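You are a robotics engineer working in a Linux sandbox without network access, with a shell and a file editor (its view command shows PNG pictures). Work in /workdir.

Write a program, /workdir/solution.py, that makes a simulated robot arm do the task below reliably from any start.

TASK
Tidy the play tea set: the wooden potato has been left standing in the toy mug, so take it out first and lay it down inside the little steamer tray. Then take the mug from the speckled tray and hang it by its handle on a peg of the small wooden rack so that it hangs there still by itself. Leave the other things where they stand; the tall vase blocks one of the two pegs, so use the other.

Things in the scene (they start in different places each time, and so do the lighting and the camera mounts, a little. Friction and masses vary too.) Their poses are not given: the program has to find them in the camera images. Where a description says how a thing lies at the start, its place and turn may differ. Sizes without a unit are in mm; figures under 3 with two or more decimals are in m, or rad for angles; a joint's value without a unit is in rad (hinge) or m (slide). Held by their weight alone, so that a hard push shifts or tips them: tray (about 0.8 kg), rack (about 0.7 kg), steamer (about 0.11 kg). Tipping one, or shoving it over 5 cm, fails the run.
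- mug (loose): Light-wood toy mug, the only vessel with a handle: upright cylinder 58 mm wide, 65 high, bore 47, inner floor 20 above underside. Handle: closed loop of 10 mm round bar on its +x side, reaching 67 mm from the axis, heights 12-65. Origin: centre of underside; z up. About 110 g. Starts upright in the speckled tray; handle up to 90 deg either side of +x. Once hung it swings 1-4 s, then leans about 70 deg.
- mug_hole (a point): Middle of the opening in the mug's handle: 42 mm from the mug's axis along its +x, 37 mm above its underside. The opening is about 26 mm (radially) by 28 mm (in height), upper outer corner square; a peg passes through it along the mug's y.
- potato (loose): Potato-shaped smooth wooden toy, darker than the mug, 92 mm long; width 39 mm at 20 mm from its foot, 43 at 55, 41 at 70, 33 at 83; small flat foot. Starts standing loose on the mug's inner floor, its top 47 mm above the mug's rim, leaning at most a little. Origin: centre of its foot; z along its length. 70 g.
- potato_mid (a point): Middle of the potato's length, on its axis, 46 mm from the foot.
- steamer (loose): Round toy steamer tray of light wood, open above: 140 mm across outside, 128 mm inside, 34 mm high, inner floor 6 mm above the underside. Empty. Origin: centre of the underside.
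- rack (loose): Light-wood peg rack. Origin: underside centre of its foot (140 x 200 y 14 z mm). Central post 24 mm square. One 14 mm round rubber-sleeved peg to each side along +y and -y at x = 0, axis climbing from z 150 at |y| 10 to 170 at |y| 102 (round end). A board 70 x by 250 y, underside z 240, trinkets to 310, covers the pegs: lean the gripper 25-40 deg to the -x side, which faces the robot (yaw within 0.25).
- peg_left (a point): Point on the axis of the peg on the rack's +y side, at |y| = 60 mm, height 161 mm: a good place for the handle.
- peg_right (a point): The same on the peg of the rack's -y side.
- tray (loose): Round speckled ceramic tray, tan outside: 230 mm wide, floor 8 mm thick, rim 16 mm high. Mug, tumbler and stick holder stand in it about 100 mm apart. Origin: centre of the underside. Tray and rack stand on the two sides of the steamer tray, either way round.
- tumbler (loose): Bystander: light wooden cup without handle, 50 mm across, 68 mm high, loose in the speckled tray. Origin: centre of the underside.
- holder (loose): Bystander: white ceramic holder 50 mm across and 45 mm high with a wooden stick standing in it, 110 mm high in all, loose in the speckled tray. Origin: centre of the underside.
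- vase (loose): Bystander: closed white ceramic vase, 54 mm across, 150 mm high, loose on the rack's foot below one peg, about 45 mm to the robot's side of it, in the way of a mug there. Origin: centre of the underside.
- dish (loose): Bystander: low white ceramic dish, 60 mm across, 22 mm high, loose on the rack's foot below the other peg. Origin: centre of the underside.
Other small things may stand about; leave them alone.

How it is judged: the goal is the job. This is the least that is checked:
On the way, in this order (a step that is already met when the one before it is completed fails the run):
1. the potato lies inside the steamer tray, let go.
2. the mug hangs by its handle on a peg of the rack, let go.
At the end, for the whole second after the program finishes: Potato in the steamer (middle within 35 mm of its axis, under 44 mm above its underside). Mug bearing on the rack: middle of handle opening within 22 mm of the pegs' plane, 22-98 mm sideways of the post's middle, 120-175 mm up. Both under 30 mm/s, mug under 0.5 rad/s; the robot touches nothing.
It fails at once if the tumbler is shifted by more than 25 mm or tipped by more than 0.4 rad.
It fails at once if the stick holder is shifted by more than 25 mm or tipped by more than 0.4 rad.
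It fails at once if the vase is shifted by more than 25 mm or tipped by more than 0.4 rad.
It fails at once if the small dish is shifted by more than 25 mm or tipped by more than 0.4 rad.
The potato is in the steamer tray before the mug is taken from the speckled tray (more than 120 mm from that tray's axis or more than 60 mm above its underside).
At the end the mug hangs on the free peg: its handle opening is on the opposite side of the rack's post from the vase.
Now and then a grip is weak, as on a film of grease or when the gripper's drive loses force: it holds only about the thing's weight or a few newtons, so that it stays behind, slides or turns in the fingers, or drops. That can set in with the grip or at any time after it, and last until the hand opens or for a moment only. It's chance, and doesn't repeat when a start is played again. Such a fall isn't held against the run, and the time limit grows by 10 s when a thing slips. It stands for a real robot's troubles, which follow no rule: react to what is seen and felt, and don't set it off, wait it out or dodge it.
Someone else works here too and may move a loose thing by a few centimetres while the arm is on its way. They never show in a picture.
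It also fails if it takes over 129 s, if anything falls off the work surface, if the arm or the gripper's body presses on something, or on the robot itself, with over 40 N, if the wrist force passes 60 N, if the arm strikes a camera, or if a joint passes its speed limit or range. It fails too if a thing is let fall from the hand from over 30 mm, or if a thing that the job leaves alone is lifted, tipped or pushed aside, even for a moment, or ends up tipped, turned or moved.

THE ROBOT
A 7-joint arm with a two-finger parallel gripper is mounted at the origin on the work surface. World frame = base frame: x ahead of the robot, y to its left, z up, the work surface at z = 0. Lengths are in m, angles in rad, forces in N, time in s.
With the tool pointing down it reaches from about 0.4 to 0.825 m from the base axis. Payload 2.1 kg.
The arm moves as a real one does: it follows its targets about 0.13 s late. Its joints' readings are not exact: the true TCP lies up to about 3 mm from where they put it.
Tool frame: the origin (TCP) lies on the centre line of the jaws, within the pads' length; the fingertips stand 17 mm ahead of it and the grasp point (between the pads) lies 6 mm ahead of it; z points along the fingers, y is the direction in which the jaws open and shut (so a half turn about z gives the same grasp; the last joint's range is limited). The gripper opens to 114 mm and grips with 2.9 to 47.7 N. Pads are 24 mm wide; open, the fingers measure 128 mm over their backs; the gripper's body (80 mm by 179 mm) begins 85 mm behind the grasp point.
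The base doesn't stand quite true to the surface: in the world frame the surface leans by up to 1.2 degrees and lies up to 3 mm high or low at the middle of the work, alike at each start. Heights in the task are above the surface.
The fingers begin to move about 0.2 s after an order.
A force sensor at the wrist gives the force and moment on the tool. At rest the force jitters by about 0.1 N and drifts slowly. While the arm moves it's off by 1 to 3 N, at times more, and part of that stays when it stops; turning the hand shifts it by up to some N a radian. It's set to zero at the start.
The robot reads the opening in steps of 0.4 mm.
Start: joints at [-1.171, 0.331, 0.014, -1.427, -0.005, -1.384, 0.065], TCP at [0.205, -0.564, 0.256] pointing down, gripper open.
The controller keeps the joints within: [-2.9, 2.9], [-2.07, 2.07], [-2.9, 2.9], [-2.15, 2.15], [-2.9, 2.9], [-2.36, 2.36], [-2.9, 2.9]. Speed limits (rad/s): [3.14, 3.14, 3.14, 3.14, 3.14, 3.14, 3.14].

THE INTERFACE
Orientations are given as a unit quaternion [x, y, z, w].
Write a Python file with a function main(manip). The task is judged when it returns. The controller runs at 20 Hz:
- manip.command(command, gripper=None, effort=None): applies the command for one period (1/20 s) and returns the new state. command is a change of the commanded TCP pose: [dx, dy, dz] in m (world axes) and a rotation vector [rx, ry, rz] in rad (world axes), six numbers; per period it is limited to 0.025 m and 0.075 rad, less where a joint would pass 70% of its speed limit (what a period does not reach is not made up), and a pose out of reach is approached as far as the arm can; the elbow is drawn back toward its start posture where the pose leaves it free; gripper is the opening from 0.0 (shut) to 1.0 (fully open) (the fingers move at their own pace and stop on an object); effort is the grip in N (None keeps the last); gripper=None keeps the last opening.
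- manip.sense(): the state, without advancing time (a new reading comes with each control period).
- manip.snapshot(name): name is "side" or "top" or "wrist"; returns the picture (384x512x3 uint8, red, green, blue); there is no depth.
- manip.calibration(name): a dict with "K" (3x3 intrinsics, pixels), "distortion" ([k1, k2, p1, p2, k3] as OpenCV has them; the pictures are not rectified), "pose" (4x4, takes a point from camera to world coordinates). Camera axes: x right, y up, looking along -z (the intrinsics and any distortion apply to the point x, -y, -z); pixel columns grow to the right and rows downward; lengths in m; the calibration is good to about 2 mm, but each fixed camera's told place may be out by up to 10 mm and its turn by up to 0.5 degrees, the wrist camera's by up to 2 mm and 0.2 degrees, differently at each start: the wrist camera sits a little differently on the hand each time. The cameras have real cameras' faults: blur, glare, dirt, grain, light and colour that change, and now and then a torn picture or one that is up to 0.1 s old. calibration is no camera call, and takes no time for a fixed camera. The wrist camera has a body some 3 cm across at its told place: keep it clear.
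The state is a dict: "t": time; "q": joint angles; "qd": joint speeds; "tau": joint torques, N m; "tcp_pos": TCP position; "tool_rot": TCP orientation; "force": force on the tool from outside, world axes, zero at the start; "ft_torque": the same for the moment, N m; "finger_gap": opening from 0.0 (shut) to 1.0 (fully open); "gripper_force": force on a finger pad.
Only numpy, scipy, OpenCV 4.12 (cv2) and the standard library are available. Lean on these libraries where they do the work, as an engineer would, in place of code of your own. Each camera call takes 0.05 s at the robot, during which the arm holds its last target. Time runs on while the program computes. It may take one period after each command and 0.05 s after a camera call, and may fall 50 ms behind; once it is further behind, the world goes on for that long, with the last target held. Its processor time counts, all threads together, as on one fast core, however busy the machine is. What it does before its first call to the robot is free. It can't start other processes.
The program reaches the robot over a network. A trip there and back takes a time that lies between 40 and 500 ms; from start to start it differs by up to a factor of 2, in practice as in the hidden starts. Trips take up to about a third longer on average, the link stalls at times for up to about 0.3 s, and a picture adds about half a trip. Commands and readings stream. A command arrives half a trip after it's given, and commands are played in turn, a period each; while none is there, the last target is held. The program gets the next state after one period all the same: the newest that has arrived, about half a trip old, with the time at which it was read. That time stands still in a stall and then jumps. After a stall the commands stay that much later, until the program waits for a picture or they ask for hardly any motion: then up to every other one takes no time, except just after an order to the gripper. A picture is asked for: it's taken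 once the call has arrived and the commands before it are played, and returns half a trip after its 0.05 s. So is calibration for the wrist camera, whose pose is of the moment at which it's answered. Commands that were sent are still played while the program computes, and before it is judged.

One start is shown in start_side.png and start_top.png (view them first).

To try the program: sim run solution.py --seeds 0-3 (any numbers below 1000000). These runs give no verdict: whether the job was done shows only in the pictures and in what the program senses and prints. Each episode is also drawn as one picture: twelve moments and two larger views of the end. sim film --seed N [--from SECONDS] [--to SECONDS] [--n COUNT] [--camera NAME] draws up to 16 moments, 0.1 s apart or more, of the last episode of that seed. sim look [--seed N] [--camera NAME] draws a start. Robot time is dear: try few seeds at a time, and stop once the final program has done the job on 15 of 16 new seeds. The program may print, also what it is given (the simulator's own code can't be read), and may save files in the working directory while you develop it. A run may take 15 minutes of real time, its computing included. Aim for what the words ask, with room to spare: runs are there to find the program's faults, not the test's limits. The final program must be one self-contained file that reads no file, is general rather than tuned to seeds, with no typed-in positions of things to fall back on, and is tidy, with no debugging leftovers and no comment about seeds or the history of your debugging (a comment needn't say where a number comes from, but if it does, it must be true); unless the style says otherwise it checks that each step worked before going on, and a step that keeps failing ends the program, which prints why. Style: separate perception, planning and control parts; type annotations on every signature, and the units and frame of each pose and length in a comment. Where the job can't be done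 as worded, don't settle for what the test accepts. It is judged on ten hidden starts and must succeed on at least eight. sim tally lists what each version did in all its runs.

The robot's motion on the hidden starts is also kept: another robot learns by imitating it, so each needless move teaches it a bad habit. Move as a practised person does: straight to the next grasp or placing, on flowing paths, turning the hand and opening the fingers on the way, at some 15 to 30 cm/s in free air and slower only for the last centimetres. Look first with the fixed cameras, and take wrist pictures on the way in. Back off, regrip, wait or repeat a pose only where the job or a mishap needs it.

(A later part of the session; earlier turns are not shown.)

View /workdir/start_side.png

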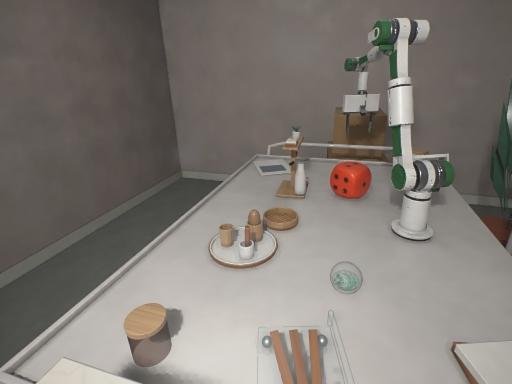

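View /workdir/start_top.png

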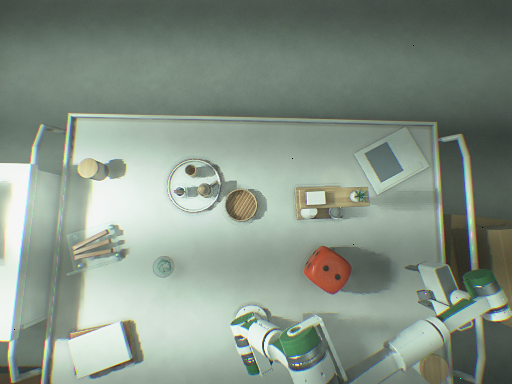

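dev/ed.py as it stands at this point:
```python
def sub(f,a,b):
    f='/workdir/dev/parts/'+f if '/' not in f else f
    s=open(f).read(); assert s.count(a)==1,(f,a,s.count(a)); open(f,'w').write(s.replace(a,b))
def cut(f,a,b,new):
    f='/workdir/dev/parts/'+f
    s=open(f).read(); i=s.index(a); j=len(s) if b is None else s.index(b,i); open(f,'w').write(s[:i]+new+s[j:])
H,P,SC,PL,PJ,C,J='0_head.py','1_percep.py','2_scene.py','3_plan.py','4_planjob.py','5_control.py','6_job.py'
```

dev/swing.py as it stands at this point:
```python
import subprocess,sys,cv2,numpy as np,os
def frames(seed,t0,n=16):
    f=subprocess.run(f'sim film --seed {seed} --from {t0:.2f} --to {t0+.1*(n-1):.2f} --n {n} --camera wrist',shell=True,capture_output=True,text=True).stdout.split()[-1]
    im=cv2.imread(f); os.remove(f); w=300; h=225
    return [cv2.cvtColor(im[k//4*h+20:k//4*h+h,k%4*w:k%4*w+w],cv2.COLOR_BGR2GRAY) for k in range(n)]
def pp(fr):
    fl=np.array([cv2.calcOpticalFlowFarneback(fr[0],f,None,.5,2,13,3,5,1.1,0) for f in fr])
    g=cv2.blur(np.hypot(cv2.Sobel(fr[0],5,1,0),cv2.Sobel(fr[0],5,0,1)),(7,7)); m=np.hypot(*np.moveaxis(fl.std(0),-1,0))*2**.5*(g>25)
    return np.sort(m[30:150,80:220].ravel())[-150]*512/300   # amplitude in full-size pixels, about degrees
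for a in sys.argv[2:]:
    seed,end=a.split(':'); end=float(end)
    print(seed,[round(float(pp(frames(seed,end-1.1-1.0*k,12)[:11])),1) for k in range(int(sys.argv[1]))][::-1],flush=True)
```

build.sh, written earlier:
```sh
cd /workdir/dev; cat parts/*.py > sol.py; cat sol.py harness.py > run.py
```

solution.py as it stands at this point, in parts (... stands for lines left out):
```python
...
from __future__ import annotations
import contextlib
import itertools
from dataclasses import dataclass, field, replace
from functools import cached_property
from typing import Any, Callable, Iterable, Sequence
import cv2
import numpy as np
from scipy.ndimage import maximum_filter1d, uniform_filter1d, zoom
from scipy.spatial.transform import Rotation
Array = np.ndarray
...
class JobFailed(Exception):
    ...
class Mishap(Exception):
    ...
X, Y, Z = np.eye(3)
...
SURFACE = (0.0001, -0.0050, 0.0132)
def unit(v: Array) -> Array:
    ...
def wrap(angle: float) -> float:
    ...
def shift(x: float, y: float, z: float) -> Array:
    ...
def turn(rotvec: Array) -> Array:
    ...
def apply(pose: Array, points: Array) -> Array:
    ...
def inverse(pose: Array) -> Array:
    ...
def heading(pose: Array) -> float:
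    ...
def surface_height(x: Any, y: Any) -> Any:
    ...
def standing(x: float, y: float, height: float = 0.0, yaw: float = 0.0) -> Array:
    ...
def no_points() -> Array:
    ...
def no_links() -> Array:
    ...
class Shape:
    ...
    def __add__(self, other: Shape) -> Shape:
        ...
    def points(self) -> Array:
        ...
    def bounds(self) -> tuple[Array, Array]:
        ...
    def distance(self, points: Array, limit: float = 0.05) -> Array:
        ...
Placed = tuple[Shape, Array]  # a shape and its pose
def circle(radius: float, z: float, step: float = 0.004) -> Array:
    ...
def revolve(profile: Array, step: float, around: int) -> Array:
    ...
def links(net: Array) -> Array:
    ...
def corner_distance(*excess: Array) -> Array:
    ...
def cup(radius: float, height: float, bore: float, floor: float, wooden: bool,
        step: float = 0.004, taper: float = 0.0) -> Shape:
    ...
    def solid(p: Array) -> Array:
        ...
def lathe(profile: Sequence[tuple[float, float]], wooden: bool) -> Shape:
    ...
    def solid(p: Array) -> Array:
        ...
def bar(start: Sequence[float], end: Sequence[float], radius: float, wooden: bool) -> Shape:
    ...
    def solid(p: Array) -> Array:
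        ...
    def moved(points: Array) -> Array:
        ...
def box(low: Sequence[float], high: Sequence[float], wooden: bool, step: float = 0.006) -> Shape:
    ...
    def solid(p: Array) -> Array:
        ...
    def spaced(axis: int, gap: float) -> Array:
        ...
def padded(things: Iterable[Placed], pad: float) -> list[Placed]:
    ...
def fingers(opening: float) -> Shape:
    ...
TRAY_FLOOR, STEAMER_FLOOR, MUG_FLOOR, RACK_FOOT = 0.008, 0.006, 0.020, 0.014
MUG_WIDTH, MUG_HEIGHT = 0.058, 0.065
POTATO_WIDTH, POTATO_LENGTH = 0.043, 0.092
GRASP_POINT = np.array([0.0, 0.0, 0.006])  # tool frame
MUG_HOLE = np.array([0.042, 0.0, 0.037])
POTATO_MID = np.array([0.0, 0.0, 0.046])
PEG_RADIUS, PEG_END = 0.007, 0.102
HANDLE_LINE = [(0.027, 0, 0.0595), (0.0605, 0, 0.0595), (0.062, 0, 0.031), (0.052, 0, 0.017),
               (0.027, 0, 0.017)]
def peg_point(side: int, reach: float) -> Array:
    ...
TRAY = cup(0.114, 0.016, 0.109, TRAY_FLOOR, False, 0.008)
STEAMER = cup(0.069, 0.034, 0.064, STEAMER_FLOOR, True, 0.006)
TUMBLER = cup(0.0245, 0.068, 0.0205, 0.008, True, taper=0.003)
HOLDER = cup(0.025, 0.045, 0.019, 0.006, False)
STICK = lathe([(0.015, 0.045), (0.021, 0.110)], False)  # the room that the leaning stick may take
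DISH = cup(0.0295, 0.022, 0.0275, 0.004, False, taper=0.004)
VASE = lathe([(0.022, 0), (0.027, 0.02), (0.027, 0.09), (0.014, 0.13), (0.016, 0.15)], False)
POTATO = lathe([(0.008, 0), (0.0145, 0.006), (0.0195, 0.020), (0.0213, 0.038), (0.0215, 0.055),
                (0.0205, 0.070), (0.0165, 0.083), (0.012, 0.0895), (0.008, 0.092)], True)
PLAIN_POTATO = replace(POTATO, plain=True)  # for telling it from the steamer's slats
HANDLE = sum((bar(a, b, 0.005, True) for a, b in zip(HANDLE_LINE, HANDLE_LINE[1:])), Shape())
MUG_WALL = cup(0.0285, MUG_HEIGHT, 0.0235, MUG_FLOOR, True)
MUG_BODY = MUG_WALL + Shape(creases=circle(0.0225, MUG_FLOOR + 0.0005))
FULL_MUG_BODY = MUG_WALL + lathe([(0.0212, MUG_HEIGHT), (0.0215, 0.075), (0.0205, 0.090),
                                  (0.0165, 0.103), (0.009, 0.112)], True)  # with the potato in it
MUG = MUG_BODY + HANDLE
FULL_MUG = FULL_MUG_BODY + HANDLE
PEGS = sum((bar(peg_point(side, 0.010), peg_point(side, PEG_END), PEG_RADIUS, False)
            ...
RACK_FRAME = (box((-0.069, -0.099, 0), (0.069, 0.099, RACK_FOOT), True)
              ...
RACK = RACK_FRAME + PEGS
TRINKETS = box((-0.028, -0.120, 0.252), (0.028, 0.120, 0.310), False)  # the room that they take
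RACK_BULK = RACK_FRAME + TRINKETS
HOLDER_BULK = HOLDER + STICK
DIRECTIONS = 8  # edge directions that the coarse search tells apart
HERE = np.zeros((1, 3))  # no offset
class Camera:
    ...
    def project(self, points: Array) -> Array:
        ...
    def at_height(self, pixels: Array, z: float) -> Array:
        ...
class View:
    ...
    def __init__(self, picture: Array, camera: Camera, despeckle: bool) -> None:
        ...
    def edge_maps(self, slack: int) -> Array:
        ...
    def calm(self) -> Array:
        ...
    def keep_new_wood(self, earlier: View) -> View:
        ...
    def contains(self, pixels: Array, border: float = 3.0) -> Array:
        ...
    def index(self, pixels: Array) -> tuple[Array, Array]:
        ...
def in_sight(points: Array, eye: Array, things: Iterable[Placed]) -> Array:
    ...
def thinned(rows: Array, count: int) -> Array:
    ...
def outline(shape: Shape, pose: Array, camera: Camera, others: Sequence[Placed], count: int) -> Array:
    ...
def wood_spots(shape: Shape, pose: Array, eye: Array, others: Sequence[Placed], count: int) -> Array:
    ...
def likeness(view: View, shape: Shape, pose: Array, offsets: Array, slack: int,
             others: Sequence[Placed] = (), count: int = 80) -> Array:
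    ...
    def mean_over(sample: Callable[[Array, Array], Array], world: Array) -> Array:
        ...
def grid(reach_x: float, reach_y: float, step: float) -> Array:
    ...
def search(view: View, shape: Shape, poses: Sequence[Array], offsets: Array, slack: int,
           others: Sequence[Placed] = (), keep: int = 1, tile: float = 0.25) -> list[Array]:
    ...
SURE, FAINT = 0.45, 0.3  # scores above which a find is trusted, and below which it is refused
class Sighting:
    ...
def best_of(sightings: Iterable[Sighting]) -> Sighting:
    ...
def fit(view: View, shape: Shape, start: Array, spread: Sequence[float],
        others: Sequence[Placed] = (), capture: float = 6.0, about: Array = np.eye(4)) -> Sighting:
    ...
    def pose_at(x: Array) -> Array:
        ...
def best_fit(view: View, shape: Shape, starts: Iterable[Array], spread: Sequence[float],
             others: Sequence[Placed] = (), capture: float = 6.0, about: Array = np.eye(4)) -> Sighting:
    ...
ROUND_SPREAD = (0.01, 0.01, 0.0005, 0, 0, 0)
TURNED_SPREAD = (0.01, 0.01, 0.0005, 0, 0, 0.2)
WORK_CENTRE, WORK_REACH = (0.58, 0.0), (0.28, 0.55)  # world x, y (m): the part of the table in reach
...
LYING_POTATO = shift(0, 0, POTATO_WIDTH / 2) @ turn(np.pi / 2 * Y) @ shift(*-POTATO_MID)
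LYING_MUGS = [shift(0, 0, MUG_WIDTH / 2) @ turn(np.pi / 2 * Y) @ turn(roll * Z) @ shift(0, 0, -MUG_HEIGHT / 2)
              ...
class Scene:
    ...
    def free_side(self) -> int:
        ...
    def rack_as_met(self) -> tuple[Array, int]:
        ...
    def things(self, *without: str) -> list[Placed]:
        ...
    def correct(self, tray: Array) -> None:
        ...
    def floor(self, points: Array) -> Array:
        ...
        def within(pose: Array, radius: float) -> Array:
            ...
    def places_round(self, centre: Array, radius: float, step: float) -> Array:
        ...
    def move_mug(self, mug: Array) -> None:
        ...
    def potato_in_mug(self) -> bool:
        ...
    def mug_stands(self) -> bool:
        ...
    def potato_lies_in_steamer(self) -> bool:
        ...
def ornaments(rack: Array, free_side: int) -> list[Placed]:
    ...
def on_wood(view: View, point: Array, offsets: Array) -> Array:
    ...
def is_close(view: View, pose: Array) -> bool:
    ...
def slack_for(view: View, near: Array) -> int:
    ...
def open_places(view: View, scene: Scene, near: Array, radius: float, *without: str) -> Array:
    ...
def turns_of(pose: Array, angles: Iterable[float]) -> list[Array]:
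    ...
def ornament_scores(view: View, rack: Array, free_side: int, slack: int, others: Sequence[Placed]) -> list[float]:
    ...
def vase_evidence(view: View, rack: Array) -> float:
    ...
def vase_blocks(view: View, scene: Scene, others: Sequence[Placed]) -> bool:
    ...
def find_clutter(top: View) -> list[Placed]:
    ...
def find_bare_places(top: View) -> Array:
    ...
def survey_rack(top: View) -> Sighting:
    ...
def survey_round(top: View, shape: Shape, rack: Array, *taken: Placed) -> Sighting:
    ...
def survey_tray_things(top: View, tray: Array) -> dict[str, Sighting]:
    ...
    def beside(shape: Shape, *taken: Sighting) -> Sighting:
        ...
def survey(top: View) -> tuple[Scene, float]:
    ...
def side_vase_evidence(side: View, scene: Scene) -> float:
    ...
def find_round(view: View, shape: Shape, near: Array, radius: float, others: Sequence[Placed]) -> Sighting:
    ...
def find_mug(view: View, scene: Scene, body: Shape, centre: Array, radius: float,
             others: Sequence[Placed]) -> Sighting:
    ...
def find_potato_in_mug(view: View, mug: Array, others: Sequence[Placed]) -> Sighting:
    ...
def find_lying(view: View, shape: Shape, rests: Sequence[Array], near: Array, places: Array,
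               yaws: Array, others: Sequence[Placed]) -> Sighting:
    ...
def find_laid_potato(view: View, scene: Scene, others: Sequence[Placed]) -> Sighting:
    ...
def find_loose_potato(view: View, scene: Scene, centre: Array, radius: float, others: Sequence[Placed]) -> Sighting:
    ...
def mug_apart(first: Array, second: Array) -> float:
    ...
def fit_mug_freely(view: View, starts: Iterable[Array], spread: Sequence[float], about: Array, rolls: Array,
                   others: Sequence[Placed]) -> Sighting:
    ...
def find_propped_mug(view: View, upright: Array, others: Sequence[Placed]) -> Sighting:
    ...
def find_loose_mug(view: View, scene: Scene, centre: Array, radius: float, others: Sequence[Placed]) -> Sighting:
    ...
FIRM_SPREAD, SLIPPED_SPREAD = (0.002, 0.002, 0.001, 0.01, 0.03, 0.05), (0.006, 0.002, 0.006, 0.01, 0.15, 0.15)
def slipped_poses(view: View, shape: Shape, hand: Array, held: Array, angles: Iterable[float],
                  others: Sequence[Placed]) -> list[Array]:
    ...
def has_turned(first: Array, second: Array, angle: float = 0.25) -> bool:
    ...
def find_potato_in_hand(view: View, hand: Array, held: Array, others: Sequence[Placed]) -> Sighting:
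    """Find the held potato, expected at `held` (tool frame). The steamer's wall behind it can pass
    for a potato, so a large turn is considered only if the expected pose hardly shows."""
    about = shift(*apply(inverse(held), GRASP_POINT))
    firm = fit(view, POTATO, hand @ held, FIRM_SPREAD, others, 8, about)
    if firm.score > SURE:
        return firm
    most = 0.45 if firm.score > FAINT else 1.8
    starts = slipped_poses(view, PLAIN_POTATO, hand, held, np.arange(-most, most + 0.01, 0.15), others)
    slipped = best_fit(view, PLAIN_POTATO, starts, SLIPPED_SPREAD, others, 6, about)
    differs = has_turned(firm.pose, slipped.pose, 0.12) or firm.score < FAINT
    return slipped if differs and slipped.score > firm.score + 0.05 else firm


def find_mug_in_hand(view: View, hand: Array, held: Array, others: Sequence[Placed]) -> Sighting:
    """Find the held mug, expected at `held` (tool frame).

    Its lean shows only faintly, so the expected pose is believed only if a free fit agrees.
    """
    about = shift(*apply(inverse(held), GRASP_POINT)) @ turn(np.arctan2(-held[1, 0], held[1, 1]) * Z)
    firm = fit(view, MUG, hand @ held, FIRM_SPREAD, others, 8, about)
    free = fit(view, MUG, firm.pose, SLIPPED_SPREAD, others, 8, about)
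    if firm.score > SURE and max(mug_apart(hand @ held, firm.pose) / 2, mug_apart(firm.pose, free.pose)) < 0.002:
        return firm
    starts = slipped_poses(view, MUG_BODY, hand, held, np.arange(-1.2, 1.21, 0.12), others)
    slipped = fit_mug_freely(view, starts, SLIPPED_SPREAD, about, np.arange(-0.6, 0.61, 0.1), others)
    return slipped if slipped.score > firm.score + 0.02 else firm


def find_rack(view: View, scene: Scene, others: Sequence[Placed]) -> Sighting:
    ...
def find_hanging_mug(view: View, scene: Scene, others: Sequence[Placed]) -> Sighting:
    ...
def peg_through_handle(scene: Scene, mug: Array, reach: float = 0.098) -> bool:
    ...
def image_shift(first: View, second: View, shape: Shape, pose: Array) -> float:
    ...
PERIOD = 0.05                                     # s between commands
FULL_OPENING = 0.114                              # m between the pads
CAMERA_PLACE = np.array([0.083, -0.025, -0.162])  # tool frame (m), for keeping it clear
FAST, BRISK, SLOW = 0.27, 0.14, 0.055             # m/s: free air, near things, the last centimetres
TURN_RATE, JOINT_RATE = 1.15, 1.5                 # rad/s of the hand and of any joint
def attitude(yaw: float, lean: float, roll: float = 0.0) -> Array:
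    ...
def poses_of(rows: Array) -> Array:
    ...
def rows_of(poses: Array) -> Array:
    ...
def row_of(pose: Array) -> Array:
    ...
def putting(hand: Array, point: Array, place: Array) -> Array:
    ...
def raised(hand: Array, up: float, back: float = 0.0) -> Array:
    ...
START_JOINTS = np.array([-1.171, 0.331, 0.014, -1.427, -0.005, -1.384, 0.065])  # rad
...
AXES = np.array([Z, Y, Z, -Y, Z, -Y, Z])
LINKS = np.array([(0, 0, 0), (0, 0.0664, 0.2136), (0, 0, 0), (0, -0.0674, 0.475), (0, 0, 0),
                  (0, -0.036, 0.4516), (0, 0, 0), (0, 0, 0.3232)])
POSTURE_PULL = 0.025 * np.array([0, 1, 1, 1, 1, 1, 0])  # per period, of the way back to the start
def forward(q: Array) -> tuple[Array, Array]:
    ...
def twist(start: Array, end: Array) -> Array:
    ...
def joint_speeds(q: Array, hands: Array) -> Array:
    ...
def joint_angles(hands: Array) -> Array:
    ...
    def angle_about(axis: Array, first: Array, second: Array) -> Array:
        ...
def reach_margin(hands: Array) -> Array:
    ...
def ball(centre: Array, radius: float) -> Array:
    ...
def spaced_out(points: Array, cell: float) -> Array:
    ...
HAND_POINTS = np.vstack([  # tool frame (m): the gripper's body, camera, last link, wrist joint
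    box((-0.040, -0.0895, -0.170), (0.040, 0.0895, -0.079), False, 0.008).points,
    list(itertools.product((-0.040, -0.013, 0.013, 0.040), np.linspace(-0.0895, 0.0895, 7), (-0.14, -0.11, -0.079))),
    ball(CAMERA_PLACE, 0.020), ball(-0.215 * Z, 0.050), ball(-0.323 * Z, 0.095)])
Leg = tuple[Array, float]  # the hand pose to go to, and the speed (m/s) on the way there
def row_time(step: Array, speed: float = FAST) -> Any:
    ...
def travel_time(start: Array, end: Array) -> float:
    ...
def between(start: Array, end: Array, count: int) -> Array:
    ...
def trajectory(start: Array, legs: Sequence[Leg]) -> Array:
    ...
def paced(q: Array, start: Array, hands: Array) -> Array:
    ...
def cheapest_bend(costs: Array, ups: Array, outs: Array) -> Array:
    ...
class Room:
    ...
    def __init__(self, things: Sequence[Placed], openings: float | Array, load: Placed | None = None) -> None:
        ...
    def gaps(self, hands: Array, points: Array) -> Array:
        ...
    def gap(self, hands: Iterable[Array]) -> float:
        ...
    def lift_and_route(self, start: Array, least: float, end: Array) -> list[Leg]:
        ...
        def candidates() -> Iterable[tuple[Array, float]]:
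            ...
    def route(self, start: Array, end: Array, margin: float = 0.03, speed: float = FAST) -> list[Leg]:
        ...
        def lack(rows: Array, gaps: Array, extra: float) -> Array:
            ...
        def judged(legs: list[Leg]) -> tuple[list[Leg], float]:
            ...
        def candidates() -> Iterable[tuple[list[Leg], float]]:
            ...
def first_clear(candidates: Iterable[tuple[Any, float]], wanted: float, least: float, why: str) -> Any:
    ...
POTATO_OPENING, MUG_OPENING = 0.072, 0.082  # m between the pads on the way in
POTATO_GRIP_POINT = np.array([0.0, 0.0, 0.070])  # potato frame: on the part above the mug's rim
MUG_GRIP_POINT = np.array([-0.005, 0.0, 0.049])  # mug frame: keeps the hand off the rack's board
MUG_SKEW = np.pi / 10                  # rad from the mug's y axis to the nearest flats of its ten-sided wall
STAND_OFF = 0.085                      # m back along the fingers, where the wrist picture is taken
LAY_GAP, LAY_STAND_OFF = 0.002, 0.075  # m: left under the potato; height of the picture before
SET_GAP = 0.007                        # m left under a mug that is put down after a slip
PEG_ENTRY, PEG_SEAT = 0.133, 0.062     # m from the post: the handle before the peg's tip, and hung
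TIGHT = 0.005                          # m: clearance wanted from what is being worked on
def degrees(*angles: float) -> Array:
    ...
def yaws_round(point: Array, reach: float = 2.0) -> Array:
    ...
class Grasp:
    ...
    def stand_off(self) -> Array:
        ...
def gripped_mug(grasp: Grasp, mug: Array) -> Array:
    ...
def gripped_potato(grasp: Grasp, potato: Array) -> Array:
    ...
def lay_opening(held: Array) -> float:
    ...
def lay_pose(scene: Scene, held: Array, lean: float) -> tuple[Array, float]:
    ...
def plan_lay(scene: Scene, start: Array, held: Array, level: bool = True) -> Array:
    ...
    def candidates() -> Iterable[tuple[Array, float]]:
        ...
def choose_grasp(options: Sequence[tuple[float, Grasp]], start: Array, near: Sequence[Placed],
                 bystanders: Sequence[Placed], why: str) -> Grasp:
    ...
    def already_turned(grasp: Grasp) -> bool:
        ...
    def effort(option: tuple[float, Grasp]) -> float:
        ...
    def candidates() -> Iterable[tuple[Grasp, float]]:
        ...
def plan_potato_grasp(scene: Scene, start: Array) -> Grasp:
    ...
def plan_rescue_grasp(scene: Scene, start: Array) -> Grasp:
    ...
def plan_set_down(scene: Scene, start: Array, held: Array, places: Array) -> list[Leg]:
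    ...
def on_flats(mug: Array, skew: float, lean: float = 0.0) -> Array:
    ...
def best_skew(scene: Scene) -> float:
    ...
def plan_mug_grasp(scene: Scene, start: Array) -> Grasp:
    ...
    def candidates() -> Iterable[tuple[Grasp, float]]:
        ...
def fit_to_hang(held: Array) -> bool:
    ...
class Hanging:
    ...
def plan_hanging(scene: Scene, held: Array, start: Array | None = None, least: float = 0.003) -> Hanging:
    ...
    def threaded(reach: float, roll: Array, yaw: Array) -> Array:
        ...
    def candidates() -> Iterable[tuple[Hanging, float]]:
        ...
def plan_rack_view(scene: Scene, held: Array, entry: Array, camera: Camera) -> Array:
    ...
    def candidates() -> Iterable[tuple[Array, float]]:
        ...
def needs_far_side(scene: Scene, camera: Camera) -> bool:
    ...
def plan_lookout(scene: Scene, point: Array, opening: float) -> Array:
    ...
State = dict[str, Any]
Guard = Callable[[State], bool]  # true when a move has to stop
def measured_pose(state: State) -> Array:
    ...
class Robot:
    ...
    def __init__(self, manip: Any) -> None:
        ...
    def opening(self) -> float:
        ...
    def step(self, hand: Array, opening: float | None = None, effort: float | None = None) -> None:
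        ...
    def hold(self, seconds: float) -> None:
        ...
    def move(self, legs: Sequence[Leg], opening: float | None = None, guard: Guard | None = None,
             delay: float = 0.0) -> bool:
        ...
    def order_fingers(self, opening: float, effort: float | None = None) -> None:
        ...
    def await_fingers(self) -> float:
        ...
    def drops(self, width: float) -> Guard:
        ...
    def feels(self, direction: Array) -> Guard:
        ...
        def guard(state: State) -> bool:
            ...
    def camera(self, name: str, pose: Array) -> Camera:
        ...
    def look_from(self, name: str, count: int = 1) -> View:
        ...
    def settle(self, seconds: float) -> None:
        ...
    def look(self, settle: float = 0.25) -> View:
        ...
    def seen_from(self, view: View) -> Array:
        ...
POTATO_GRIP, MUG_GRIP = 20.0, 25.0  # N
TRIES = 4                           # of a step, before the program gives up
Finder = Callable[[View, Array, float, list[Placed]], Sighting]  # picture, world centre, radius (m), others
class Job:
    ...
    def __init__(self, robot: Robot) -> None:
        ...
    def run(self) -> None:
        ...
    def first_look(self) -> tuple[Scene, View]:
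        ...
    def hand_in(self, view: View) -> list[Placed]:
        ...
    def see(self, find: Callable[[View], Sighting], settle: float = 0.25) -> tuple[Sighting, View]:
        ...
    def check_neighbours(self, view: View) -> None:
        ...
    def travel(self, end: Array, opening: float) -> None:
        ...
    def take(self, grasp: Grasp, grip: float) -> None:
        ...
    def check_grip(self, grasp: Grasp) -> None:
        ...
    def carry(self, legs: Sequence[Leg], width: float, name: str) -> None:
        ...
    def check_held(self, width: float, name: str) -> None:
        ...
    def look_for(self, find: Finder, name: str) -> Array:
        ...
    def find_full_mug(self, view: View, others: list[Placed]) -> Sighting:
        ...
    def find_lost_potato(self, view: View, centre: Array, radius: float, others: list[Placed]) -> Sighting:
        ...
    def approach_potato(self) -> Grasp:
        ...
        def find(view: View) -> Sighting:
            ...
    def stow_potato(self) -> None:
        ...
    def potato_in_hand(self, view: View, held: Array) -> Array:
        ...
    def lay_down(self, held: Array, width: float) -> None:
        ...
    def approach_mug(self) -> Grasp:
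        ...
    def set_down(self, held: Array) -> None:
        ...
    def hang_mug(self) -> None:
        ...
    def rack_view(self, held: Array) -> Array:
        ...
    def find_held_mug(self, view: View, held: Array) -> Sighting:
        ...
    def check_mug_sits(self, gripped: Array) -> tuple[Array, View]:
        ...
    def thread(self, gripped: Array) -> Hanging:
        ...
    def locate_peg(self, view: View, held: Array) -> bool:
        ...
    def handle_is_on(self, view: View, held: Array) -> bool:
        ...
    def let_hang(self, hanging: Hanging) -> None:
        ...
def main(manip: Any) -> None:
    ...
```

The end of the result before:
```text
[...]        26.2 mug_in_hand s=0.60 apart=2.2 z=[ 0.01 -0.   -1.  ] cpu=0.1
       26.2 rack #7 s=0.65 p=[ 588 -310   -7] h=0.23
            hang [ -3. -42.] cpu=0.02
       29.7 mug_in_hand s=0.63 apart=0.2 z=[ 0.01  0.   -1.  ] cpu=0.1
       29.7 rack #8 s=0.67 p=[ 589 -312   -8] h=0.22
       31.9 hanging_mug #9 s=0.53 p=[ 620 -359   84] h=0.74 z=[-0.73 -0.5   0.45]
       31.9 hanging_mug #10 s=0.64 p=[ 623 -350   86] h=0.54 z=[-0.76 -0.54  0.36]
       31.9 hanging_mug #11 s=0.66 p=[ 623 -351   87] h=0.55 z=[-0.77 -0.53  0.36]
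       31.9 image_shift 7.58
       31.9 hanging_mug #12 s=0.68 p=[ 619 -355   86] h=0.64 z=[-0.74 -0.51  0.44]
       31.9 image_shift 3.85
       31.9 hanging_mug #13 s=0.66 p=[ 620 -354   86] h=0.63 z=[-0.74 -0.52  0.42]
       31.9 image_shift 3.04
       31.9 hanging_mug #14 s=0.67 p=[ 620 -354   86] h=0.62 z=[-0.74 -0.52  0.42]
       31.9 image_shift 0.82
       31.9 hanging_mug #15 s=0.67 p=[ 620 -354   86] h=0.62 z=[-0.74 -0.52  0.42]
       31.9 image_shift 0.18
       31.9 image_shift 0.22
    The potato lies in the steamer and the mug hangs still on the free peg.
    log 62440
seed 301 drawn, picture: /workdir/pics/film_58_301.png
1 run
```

```bash
cd /workdir; cp dev/sol.py solution.py; cat > dev/lint.py <<'E'
import ast,re,collections
src=open('solution.py').read(); t=ast.parse(src)
print('lines',src.count('\n'),'long',[i for i,l in enumerate(src.split('\n'),1) if len(l)>120])
for n in ast.walk(t):
    if isinstance(n,ast.FunctionDef):
        if n.returns is None or any(a.annotation is None and a.arg!='self' for a in n.args.args+n.args.kwonlyargs+([n.args.vararg] if n.args.vararg else [])): print('unannotated',n.name)
        st={x.id for x in ast.walk(n) if isinstance(x,ast.Name) and isinstance(x.ctx,ast.Store)}; ld={x.id for x in ast.walk(n) if isinstance(x,ast.Name) and isinstance(x.ctx,ast.Load)}
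        u=(st|{a.arg for a in n.args.args})-ld-{'_','self'}
        if u: print('unused in',n.name,u)
w=collections.Counter(re.findall(r'[A-Za-z_]\w*',src))
names=[n.name for n in ast.walk(t) if isinstance(n,(ast.FunctionDef,ast.ClassDef))]+[x.id for n in t.body if isinstance(n,ast.Assign) for x in ast.walk(n) if isinstance(x,ast.Name) and isinstance(x.ctx,ast.Store)]
print('once',[n for n in names if w[n]<2]); print(re.findall(r'(?i).*(?:seed|debug|open\(|pickle|\bPW\b|\bBL\b).*',src))
E
python3 dev/lint.py; diff /tmp/sol20.py solution.py | grep '^>' | cut -c3- | head -170
```

```text
lines 2244 long []
once ['__add__']
[]
def rests_in_steamer() -> Array:
    """Poses in the steamer's frame at which the potato may rest: flat, or with one end up on the rim."""
    spine, poses = POTATO_MID + np.outer(np.linspace(-0.027, 0.027, 5), Z), []
    for tilt, yaw in itertools.product((0.0, 0.3, 0.45, 0.6), np.arange(0, 2 * np.pi, np.pi / 12)):
        rest = (shift(0, 0, STEAMER_FLOOR + 0.021 + 0.025 * np.sin(tilt)) @ turn(yaw * Z)
                @ turn((np.pi / 2 - tilt) * Y) @ shift(*-POTATO_MID))
        offsets = grid(0.045, 0.045, 0.003) * [1, 1, 0]
        x, y, z = np.moveaxis(apply(rest, spine) + offsets[:, None], 2, 0)
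        from_wall = corner_distance(0.064 - np.hypot(x, y), z - 0.034) - 0.019
        fits = from_wall.min(axis=1) > -0.002
        poses += [shift(*offset) @ rest for offset in offsets[fits & ((from_wall[:, -1] < 0.004) | (tilt == 0))]]
    return np.array(poses)


RESTS_IN_STEAMER = rests_in_steamer()


def find_potato_in_steamer(view: View, steamer: Array, others: Sequence[Placed]) -> Sighting:
    """Find the potato in a wrist picture of the steamer; the score is zero if the floor is mostly hidden.
    The potato's outline may hardly show there, so it is sought as a smooth patch with slats all round."""
    camera = view.camera
    floor = apply(steamer, grid(0.055, 0.055, 0.005) + STEAMER_FLOOR * Z)
    shown = view.contains(camera.project(floor)) & in_sight(floor, camera.pose[:3, 3], others)
    if shown.mean() < 0.6:
        return best_of([])
    pixel = np.linalg.norm((camera.pose - steamer)[:3, 3]) / camera.matrix[0, 0]  # m
    lines = cv2.GaussianBlur(np.hypot(view.dx[..., 0], view.dy[..., 0]), (0, 0), 0.0035 / pixel)
    on_slats = np.percentile(lines[view.index(camera.project(floor[shown]))], 75)
    smooth = view.wood * np.maximum(1 - lines / on_slats, 0)
    angles = np.linspace(0, 2 * np.pi, 24, endpoint=False)
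    oval = np.column_stack([0 * angles, POTATO_WIDTH * np.cos(angles), POTATO_LENGTH * np.sin(angles)]) / 2
    rings = POTATO_MID + np.array([0.45 * oval, 0.8 * oval, oval + 0.004 * unit(oval)])  # two on it, one round it
    poses = steamer @ RESTS_IN_STEAMER
    world = np.einsum("nij,rkj->nrki", poses[:, :3, :3], rings) + poses[:, None, None, :3, 3]
    scores = smooth[view.index(camera.project(world))].mean(axis=2) @ [0.5, 0.5, -0.7]
    return Sighting(poses[np.argmax(scores)], float(scores.max()))


    """Find the potato in the steamer, or lying or standing within `radius` (m) of a world point."""
    inside = find_potato_in_steamer(view, scene.steamer, others) if is_close(view, near) else best_of([])
    if inside.score > 0:
        places = places[np.linalg.norm(places + (near - scene.steamer)[:3, 3], axis=1) > 0.06]
    return best_of([inside if inside.score > SURE - 0.04 else best_of([]),
                    find_lying(view, shape, [LYING_POTATO], near, places, np.arange(0, np.pi, np.pi / 12), hiding),
    """Find the held potato, expected at `held` (tool frame).

    Seen end on, a turn hardly shows, and the steamer's wall behind can pass for a potato. So a turn
    is believed only if its weight could have caused it and it fits clearly better than a mere slide.
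    """

    def slipped(angles: Sequence[float]) -> Sighting:
        return best_fit(view, PLAIN_POTATO, slipped_poses(view, PLAIN_POTATO, hand, held, angles, others),
                        SLIPPED_SPREAD, others, 6, about)

    lever = apply(held, POTATO_MID) - GRASP_POINT
    turned = slipped([angle for angle in np.arange(-1.8, 1.81, 0.15)
                      if hand[2, :3] @ (apply(turn(angle * Y), lever) - lever) < 0.002])
    unturned = best_of([firm, slipped([0.0])])
    return turned if turned.score > unturned.score + 0.08 else unturned
    """How far (pixels) the most moved parts of a thing at `pose` went between two pictures from the same place."""
    return float(np.percentile(np.linalg.norm(flow[rows - rows.min(), columns - columns.min()], axis=1), 90))
    most likely rolled against something, so if it lies flat it is taken by its ends if there is room."""
        end_openings = (FULL_OPENING, POTATO_LENGTH + 0.010) if abs(axis[2]) < 0.2 else ()
            for off, opening in itertools.product((0, -0.006, 0.006), end_openings):
LONGEST_SWING = 15.0                # s allowed for the hung mug to come to rest
        robot, place, sightings = self.robot, self.lost_at, []
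            seen = find(view, over, 0.25, self.hand_in(view))
            if seen.score > SURE:
                return seen.pose
            if seen.score > FAINT:
                sightings.append(seen)
        if not sightings:
        # Of faint finds, one near where the thing went missing is the likelier.
        return max(sightings, key=lambda seen: seen.score - 0.4 * np.linalg.norm((seen.pose[:3, 3] - place)[:2])).pose
        gripped, turns = held, 0  # a potato that keeps turning in the fingers is put in as it hangs
            # The pose of a potato that has slipped is less well known, so it is let go a little higher.
            slipped = np.linalg.norm((held - gripped)[:3, 3]) > 0.008
            lay = raised(plan_lay(scene, robot.hand, held, turns < 2), 0.005 if slipped else 0.0)
        if not (abs(scene.potato[2, 2]) < 0.5 and self.potato_is_laid(above)):
    def potato_is_laid(self, above: Array) -> bool:
        """Whether the potato that was just let go shows in the steamer. A thing in the tray may
        hide it, and then the look is taken from the hand pose `above`, on the way out."""
        robot, scene = self.robot, self.scene
        for hidden in (False, True):
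            if hidden:
                robot.move([(above, BRISK)])
            view = robot.look(0.25 if hidden else 0.0)
            seen = find_laid_potato(view, scene, self.hand_in(view))
            if seen.score > FAINT:
                scene.potato = seen.pose
                if scene.potato_lies_in_steamer():
                    return True
        return False

        """Let go, draw back, and watch until the mug hangs still. Two pictures may catch a swing
        at the same point, so three in a row have to agree."""
        views, misses, deadline = [], 0, robot.state["t"] + LONGEST_SWING
        while misses < 4:
            if seen.score < FAINT or not peg_through_handle(scene, seen.pose):
                misses += 1
                continue
            if len(views) == 2 and all(image_shift(earlier, view, MUG, seen.pose) < 0.8 for earlier in views):
                return
            if robot.state["t"] > deadline:
                raise JobFailed("the mug is on the peg, but is not seen to come to rest")
            views, misses = [*views[-1:], view], 0
        raise Mishap("the mug is not seen on the peg")
```

```bash
cd /workdir/dev; python3 - <<'E'
from ed import *
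cut(SC,"    firm = fit(view, POTATO, hand @ held","def find_mug_in_hand",'''    found = fit(view, POTATO, hand @ held, FIRM_SPREAD, others, 8, about)
    if found.score > SURE:
        return found
    lever = apply(held, POTATO_MID) - GRASP_POINT
    sinking = [angle for angle in np.arange(-1.8, 1.81, 0.15)
               if hand[2, :3] @ (apply(turn(angle * Y), lever) - lever) < 0.002]
    for angles, margin in (([0.0], 0.05), (sinking, 0.08)):
        starts = slipped_poses(view, PLAIN_POTATO, hand, held, angles, others)
        slipped = best_fit(view, PLAIN_POTATO, starts, SLIPPED_SPREAD, others, 6, about)
        if slipped.score > found.score + margin:
            found = slipped
    return found


''')
E
sh build.sh; cd ..; python3 dev/t53.py; cp dev/sol.py solution.py; python3 dev/lint.py; sim run solution.py --seeds 400-403
```

```text
56664:3 gap41.9 lean45 OLD s=0.41 ang=  45 gp=[-1. -1. 69.]  NEW s=0.41 ang=  45 gp=[-1. -1. 69.] 0.2
63341:7 gap91.7 lean5 OLD s=0.15 ang=  28 gp=[-3.  2. 50.]  NEW s=0.08 ang=  44 gp=[-3.  0. 68.] 0.2
98879:2 gap41.5 lean35 OLD s=0.32 ang=  45 gp=[ 0. -2. 69.]  NEW s=0.32 ang=  45 gp=[ 0. -2. 69.] 0.2
98879:3 gap41.5 lean25 OLD s=0.38 ang=  45 gp=[-0. -2. 69.]  NEW s=0.38 ang=  45 gp=[-0. -2. 69.] 0.2
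film2 gap38.0 lean45 OLD s=0.56 ang= 134 gp=[-19.  -2.  81.]  NEW s=0.42 ang=  42 gp=[  4.  -2. 101.] 0.2
film3 gap38.0 lean45 OLD s=0.50 ang= 158 gp=[-19.  -1.  73.]  NEW s=0.37 ang=  42 gp=[  4.  -2. 102.] 0.2
film4 gap38.0 lean45 OLD s=0.50 ang= 158 gp=[-19.  -1.  73.]  NEW s=0.37 ang=  42 gp=[  4.  -2. 102.] 0.2
film5 gap38.0 lean45 OLD s=0.51 ang= 159 gp=[-17.   0.  75.]  NEW s=0.39 ang=  41 gp=[  4.  -2. 101.] 0.2
17
lines 2243 long []
once ['__add__']
[]
seed 400: ran (32.62 s, 2.95 s of it while the program computed)
  peaks (forces smoothed over 0.04 s; joint_speed as a share of its limit): {'wrist_N': 2.49, 'joint_speed': 0.54}
  printed:
    The potato lies in the steamer and the mug hangs still on the free peg.
seed 401: ran (37.43 s, 2.14 s of it while the program computed)
  peaks (forces smoothed over 0.04 s; joint_speed as a share of its limit): {'wrist_N': 2.09, 'joint_speed': 0.47}; upsets: ['steamer was moved 19 mm at 7.5 s']
  printed:
    The potato lies in the steamer and the mug hangs still on the free peg.
seed 402: ran (42.69 s, 3.27 s of it while the program computed)
  peaks (forces smoothed over 0.04 s; joint_speed as a share of its limit): {'wrist_N': 1.7, 'joint_speed': 0.51}; upsets: ['steamer was moved 20 mm at 8.1 s']
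  printed:
    The potato lies in the steamer and the mug hangs still on the free peg.
seed 403: ran (40.2 s, 2.55 s of it while the program computed)
  peaks (forces smoothed over 0.04 s; joint_speed as a share of its limit): {'wrist_N': 2.34, 'joint_speed': 0.48}; upsets: ['steamer was moved 28 mm at 5.8 s']
  printed:
    The potato lies in the steamer and the mug hangs still on the free peg.
seed 400 drawn, picture: /workdir/pics/film_62_400.png
seed 401 drawn, picture: /workdir/pics/film_62_401.png
seed 402 drawn, picture: /workdir/pics/film_62_402.png
seed 403 drawn, picture: /workdir/pics/film_62_403.png
4 run
```

Call bash:
```json
{"restart": true}
```

```bash
cd /workdir; cmp dev/sol.py solution.py && echo same; timeout 240 sim run solution.py --seeds 404-407
```

```text
same
seed 404: ran (32.55 s, 2.67 s of it while the program computed)
  peaks (forces smoothed over 0.04 s; joint_speed as a share of its limit): {'wrist_N': 2.76, 'joint_speed': 0.55}; upsets: ['steamer was moved 27 mm at 3.9 s']
  printed:
    The potato lies in the steamer and the mug hangs still on the free peg.
seed 405: ran (35.62 s, 2.32 s of it while the program computed)
  peaks (forces smoothed over 0.04 s; joint_speed as a share of its limit): {'wrist_N': 1.84, 'joint_speed': 0.52}
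  printed:
    The potato lies in the steamer and the mug hangs still on the free peg.
seed 406: ran (38.53 s, 3.69 s of it while the program computed)
  peaks (forces smoothed over 0.04 s; joint_speed as a share of its limit): {'wrist_N': 2.95, 'joint_speed': 0.51}
  printed:
    The potato lies in the steamer and the mug hangs still on the free peg.
seed 407: ran (37.22 s, 2.54 s of it while the program computed)
  peaks (forces smoothed over 0.04 s; joint_speed as a share of its limit): {'wrist_N': 5.05, 'joint_speed': 0.56}
  printed:
    The potato lies in the steamer and the mug hangs still on the free peg.
seed 404 drawn, picture: /workdir/pics/film_66_404.png
seed 405 drawn, picture: /workdir/pics/film_66_405.png
seed 406 drawn, picture: /workdir/pics/film_66_406.png
seed 407 drawn, picture: /workdir/pics/film_66_407.png
4 run
```

```bash
cd /workdir; timeout 300 sim run solution.py --seeds 408-415
```

```text
seed 408: ran (46.05 s, 3.54 s of it while the program computed)
  peaks (forces smoothed over 0.04 s; joint_speed as a share of its limit): {'wrist_N': 1.69, 'joint_speed': 0.64}; upsets: ['steamer was moved 26 mm at 7.4 s']
  printed:
    Try 1 to hang the mug: the mug slipped out of the fingers.
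    The potato lies in the steamer and the mug hangs still on the free peg.
seed 409: ran (39.4 s, 2.98 s of it while the program computed)
  peaks (forces smoothed over 0.04 s; joint_speed as a share of its limit): {'wrist_N': 4.53, 'joint_speed': 0.56}
  printed:
    The potato lies in the steamer and the mug hangs still on the free peg.
seed 410: ran (34.52 s, 2.61 s of it while the program computed)
  peaks (forces smoothed over 0.04 s; joint_speed as a share of its limit): {'wrist_N': 3.52, 'joint_speed': 0.54}
  printed:
    The potato lies in the steamer and the mug hangs still on the free peg.
seed 411: ran (42.7 s, 2.71 s of it while the program computed)
  peaks (forces smoothed over 0.04 s; joint_speed as a share of its limit): {'wrist_N': 1.98, 'joint_speed': 0.42}; upsets: ['steamer was moved 29 mm at 13.9 s']
  printed:
    The potato lies in the steamer and the mug hangs still on the free peg.
seed 412: ran (35.27 s, 1.93 s of it while the program computed)
  peaks (forces smoothed over 0.04 s; joint_speed as a share of its limit): {'wrist_N': 1.69, 'joint_speed': 0.54}
  printed:
    The potato lies in the steamer and the mug hangs still on the free peg.
seed 413: ran (35.94 s, 2.32 s of it while the program computed)
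  peaks (forces smoothed over 0.04 s; joint_speed as a share of its limit): {'wrist_N': 3.15, 'joint_speed': 0.45}; upsets: ['steamer was moved 29 mm at 10.7 s']
  printed:
    The potato lies in the steamer and the mug hangs still on the free peg.
seed 414: ran (37.42 s, 4.56 s of it while the program computed)
  peaks (forces smoothed over 0.04 s; joint_speed as a share of its limit): {'wrist_N': 2.06, 'joint_speed': 0.48}
  printed:
    The potato lies in the steamer and the mug hangs still on the free peg.
seed 415: ran (34.22 s, 3.39 s of it while the program computed)
  peaks (forces smoothed over 0.04 s; joint_speed as a share of its limit): {'wrist_N': 2.73, 'joint_speed': 0.5}
  printed:
    The potato lies in the steamer and the mug hangs still on the free peg.
seed 408 drawn, picture: /workdir/pics/film_74_408.png
seed 409 drawn, picture: /workdir/pics/film_74_409.png
seed 410 drawn, picture: /workdir/pics/film_74_410.png
seed 411 drawn, picture: /workdir/pics/film_74_411.png
seed 412 drawn, picture: /workdir/pics/film_74_412.png
seed 413 drawn, picture: /workdir/pics/film_74_413.png
seed 414 drawn, picture: /workdir/pics/film_74_414.png
seed 415 drawn, picture: /workdir/pics/film_74_415.png
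8 run
```

```bash
cd /workdir; timeout 150 python3 dev/swing.py 1 400:32.62 401:37.43 402:42.69 403:40.2 404:32.55 405:35.62 406:38.53 407:37.22 408:46.05 409:39.4 410:34.52 411:42.7 412:35.27 413:35.94 414:37.42 415:34.22 | paste -s; sim tally | tail -3; python3 - <<'E'
import cv2,glob,numpy as np
ims=[]
for s in range(400,416):
    im=cv2.imread(sorted(glob.glob(f'pics/film_*_{s}.png'))[-1])[675:]
    a=cv2.resize(im[:,:600],(280,210),interpolation=cv2.INTER_AREA); b=cv2.resize(im[150:310,770:1050],(368,210),interpolation=cv2.INTER_CUBIC)
    ims.append(cv2.putText(np.hstack([a,b]),str(s),(4,20),0,.7,(0,0,255),2))
ims+=[ims[0]*0]*2
cv2.imwrite('dev/a.png',np.vstack([np.hstack(ims[i:i+3]) for i in range(0,18,3)]))
E
python3 dev/lint.py; cmp dev/sol.py solution.py && echo same
```

View /workdir/dev/a.png

```text
400 [0.1]	401 [0.2]	402 [0.1]	403 [0.2]	404 [0.1]	405 [0.3]	406 [0.1]	407 [0.2]	408 [0.1]	409 [0.2]	410 [0.2]	411 [0.3]	412 [0.3]	413 [0.2]	414 [0.3]	415 [0.1]
version 24, dev/run.py: 1 runs, on seeds 301; peak wrist force 1 N, highest fall 63 mm, largest shift of a thing to be left alone 0 mm
version 25, dev/run.py: 1 runs, on seeds 301; peak wrist force 2 N, highest fall 63 mm, largest shift of a thing to be left alone 0 mm
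version 26, solution.py as it stands: 16 runs, on seeds 400-415; peak wrist force 5 N, highest fall 3 mm, largest shift of a thing to be left alone 0 mm
lines 2243 long []
once ['__add__']
[]
same
```

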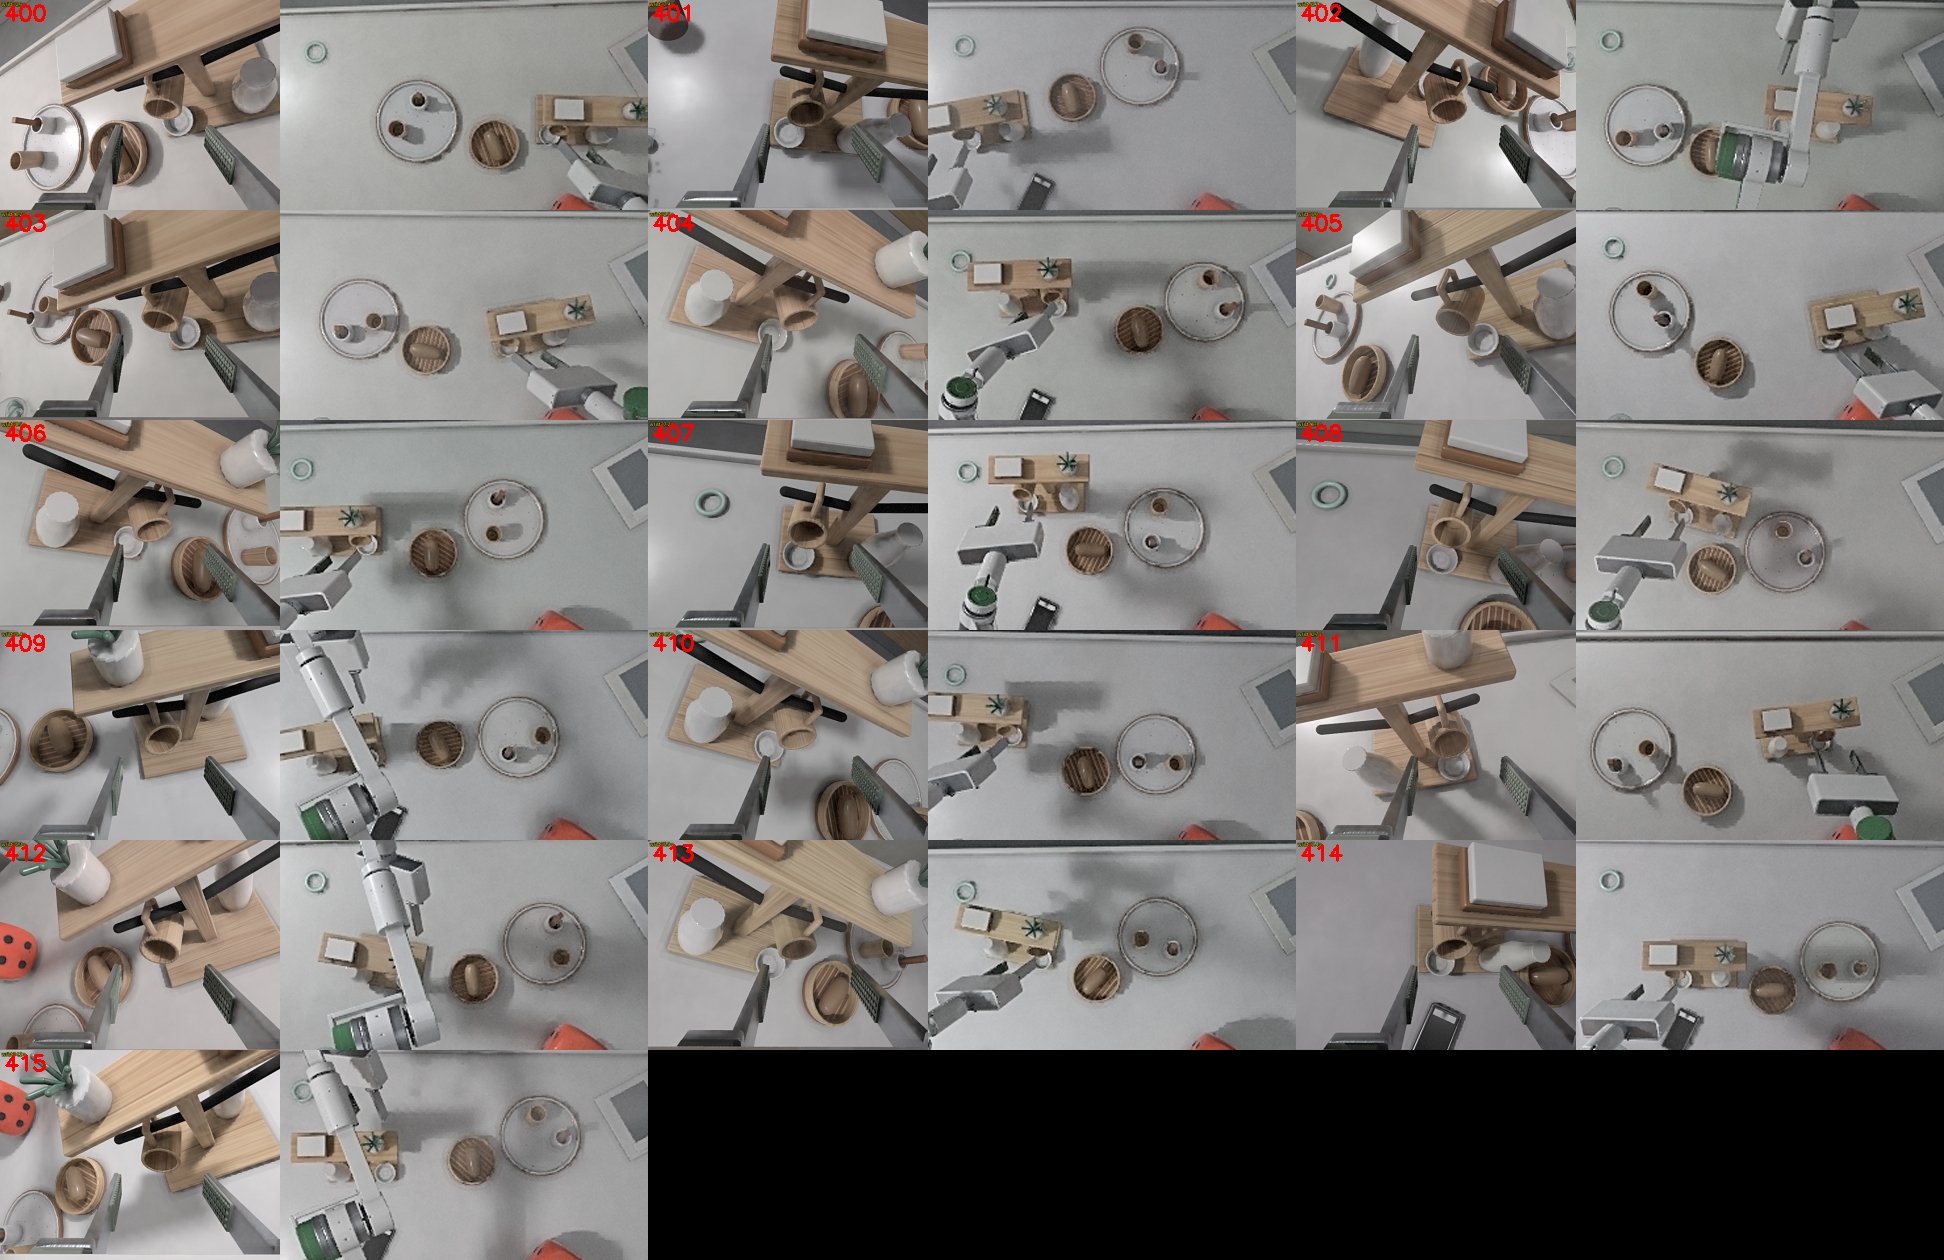

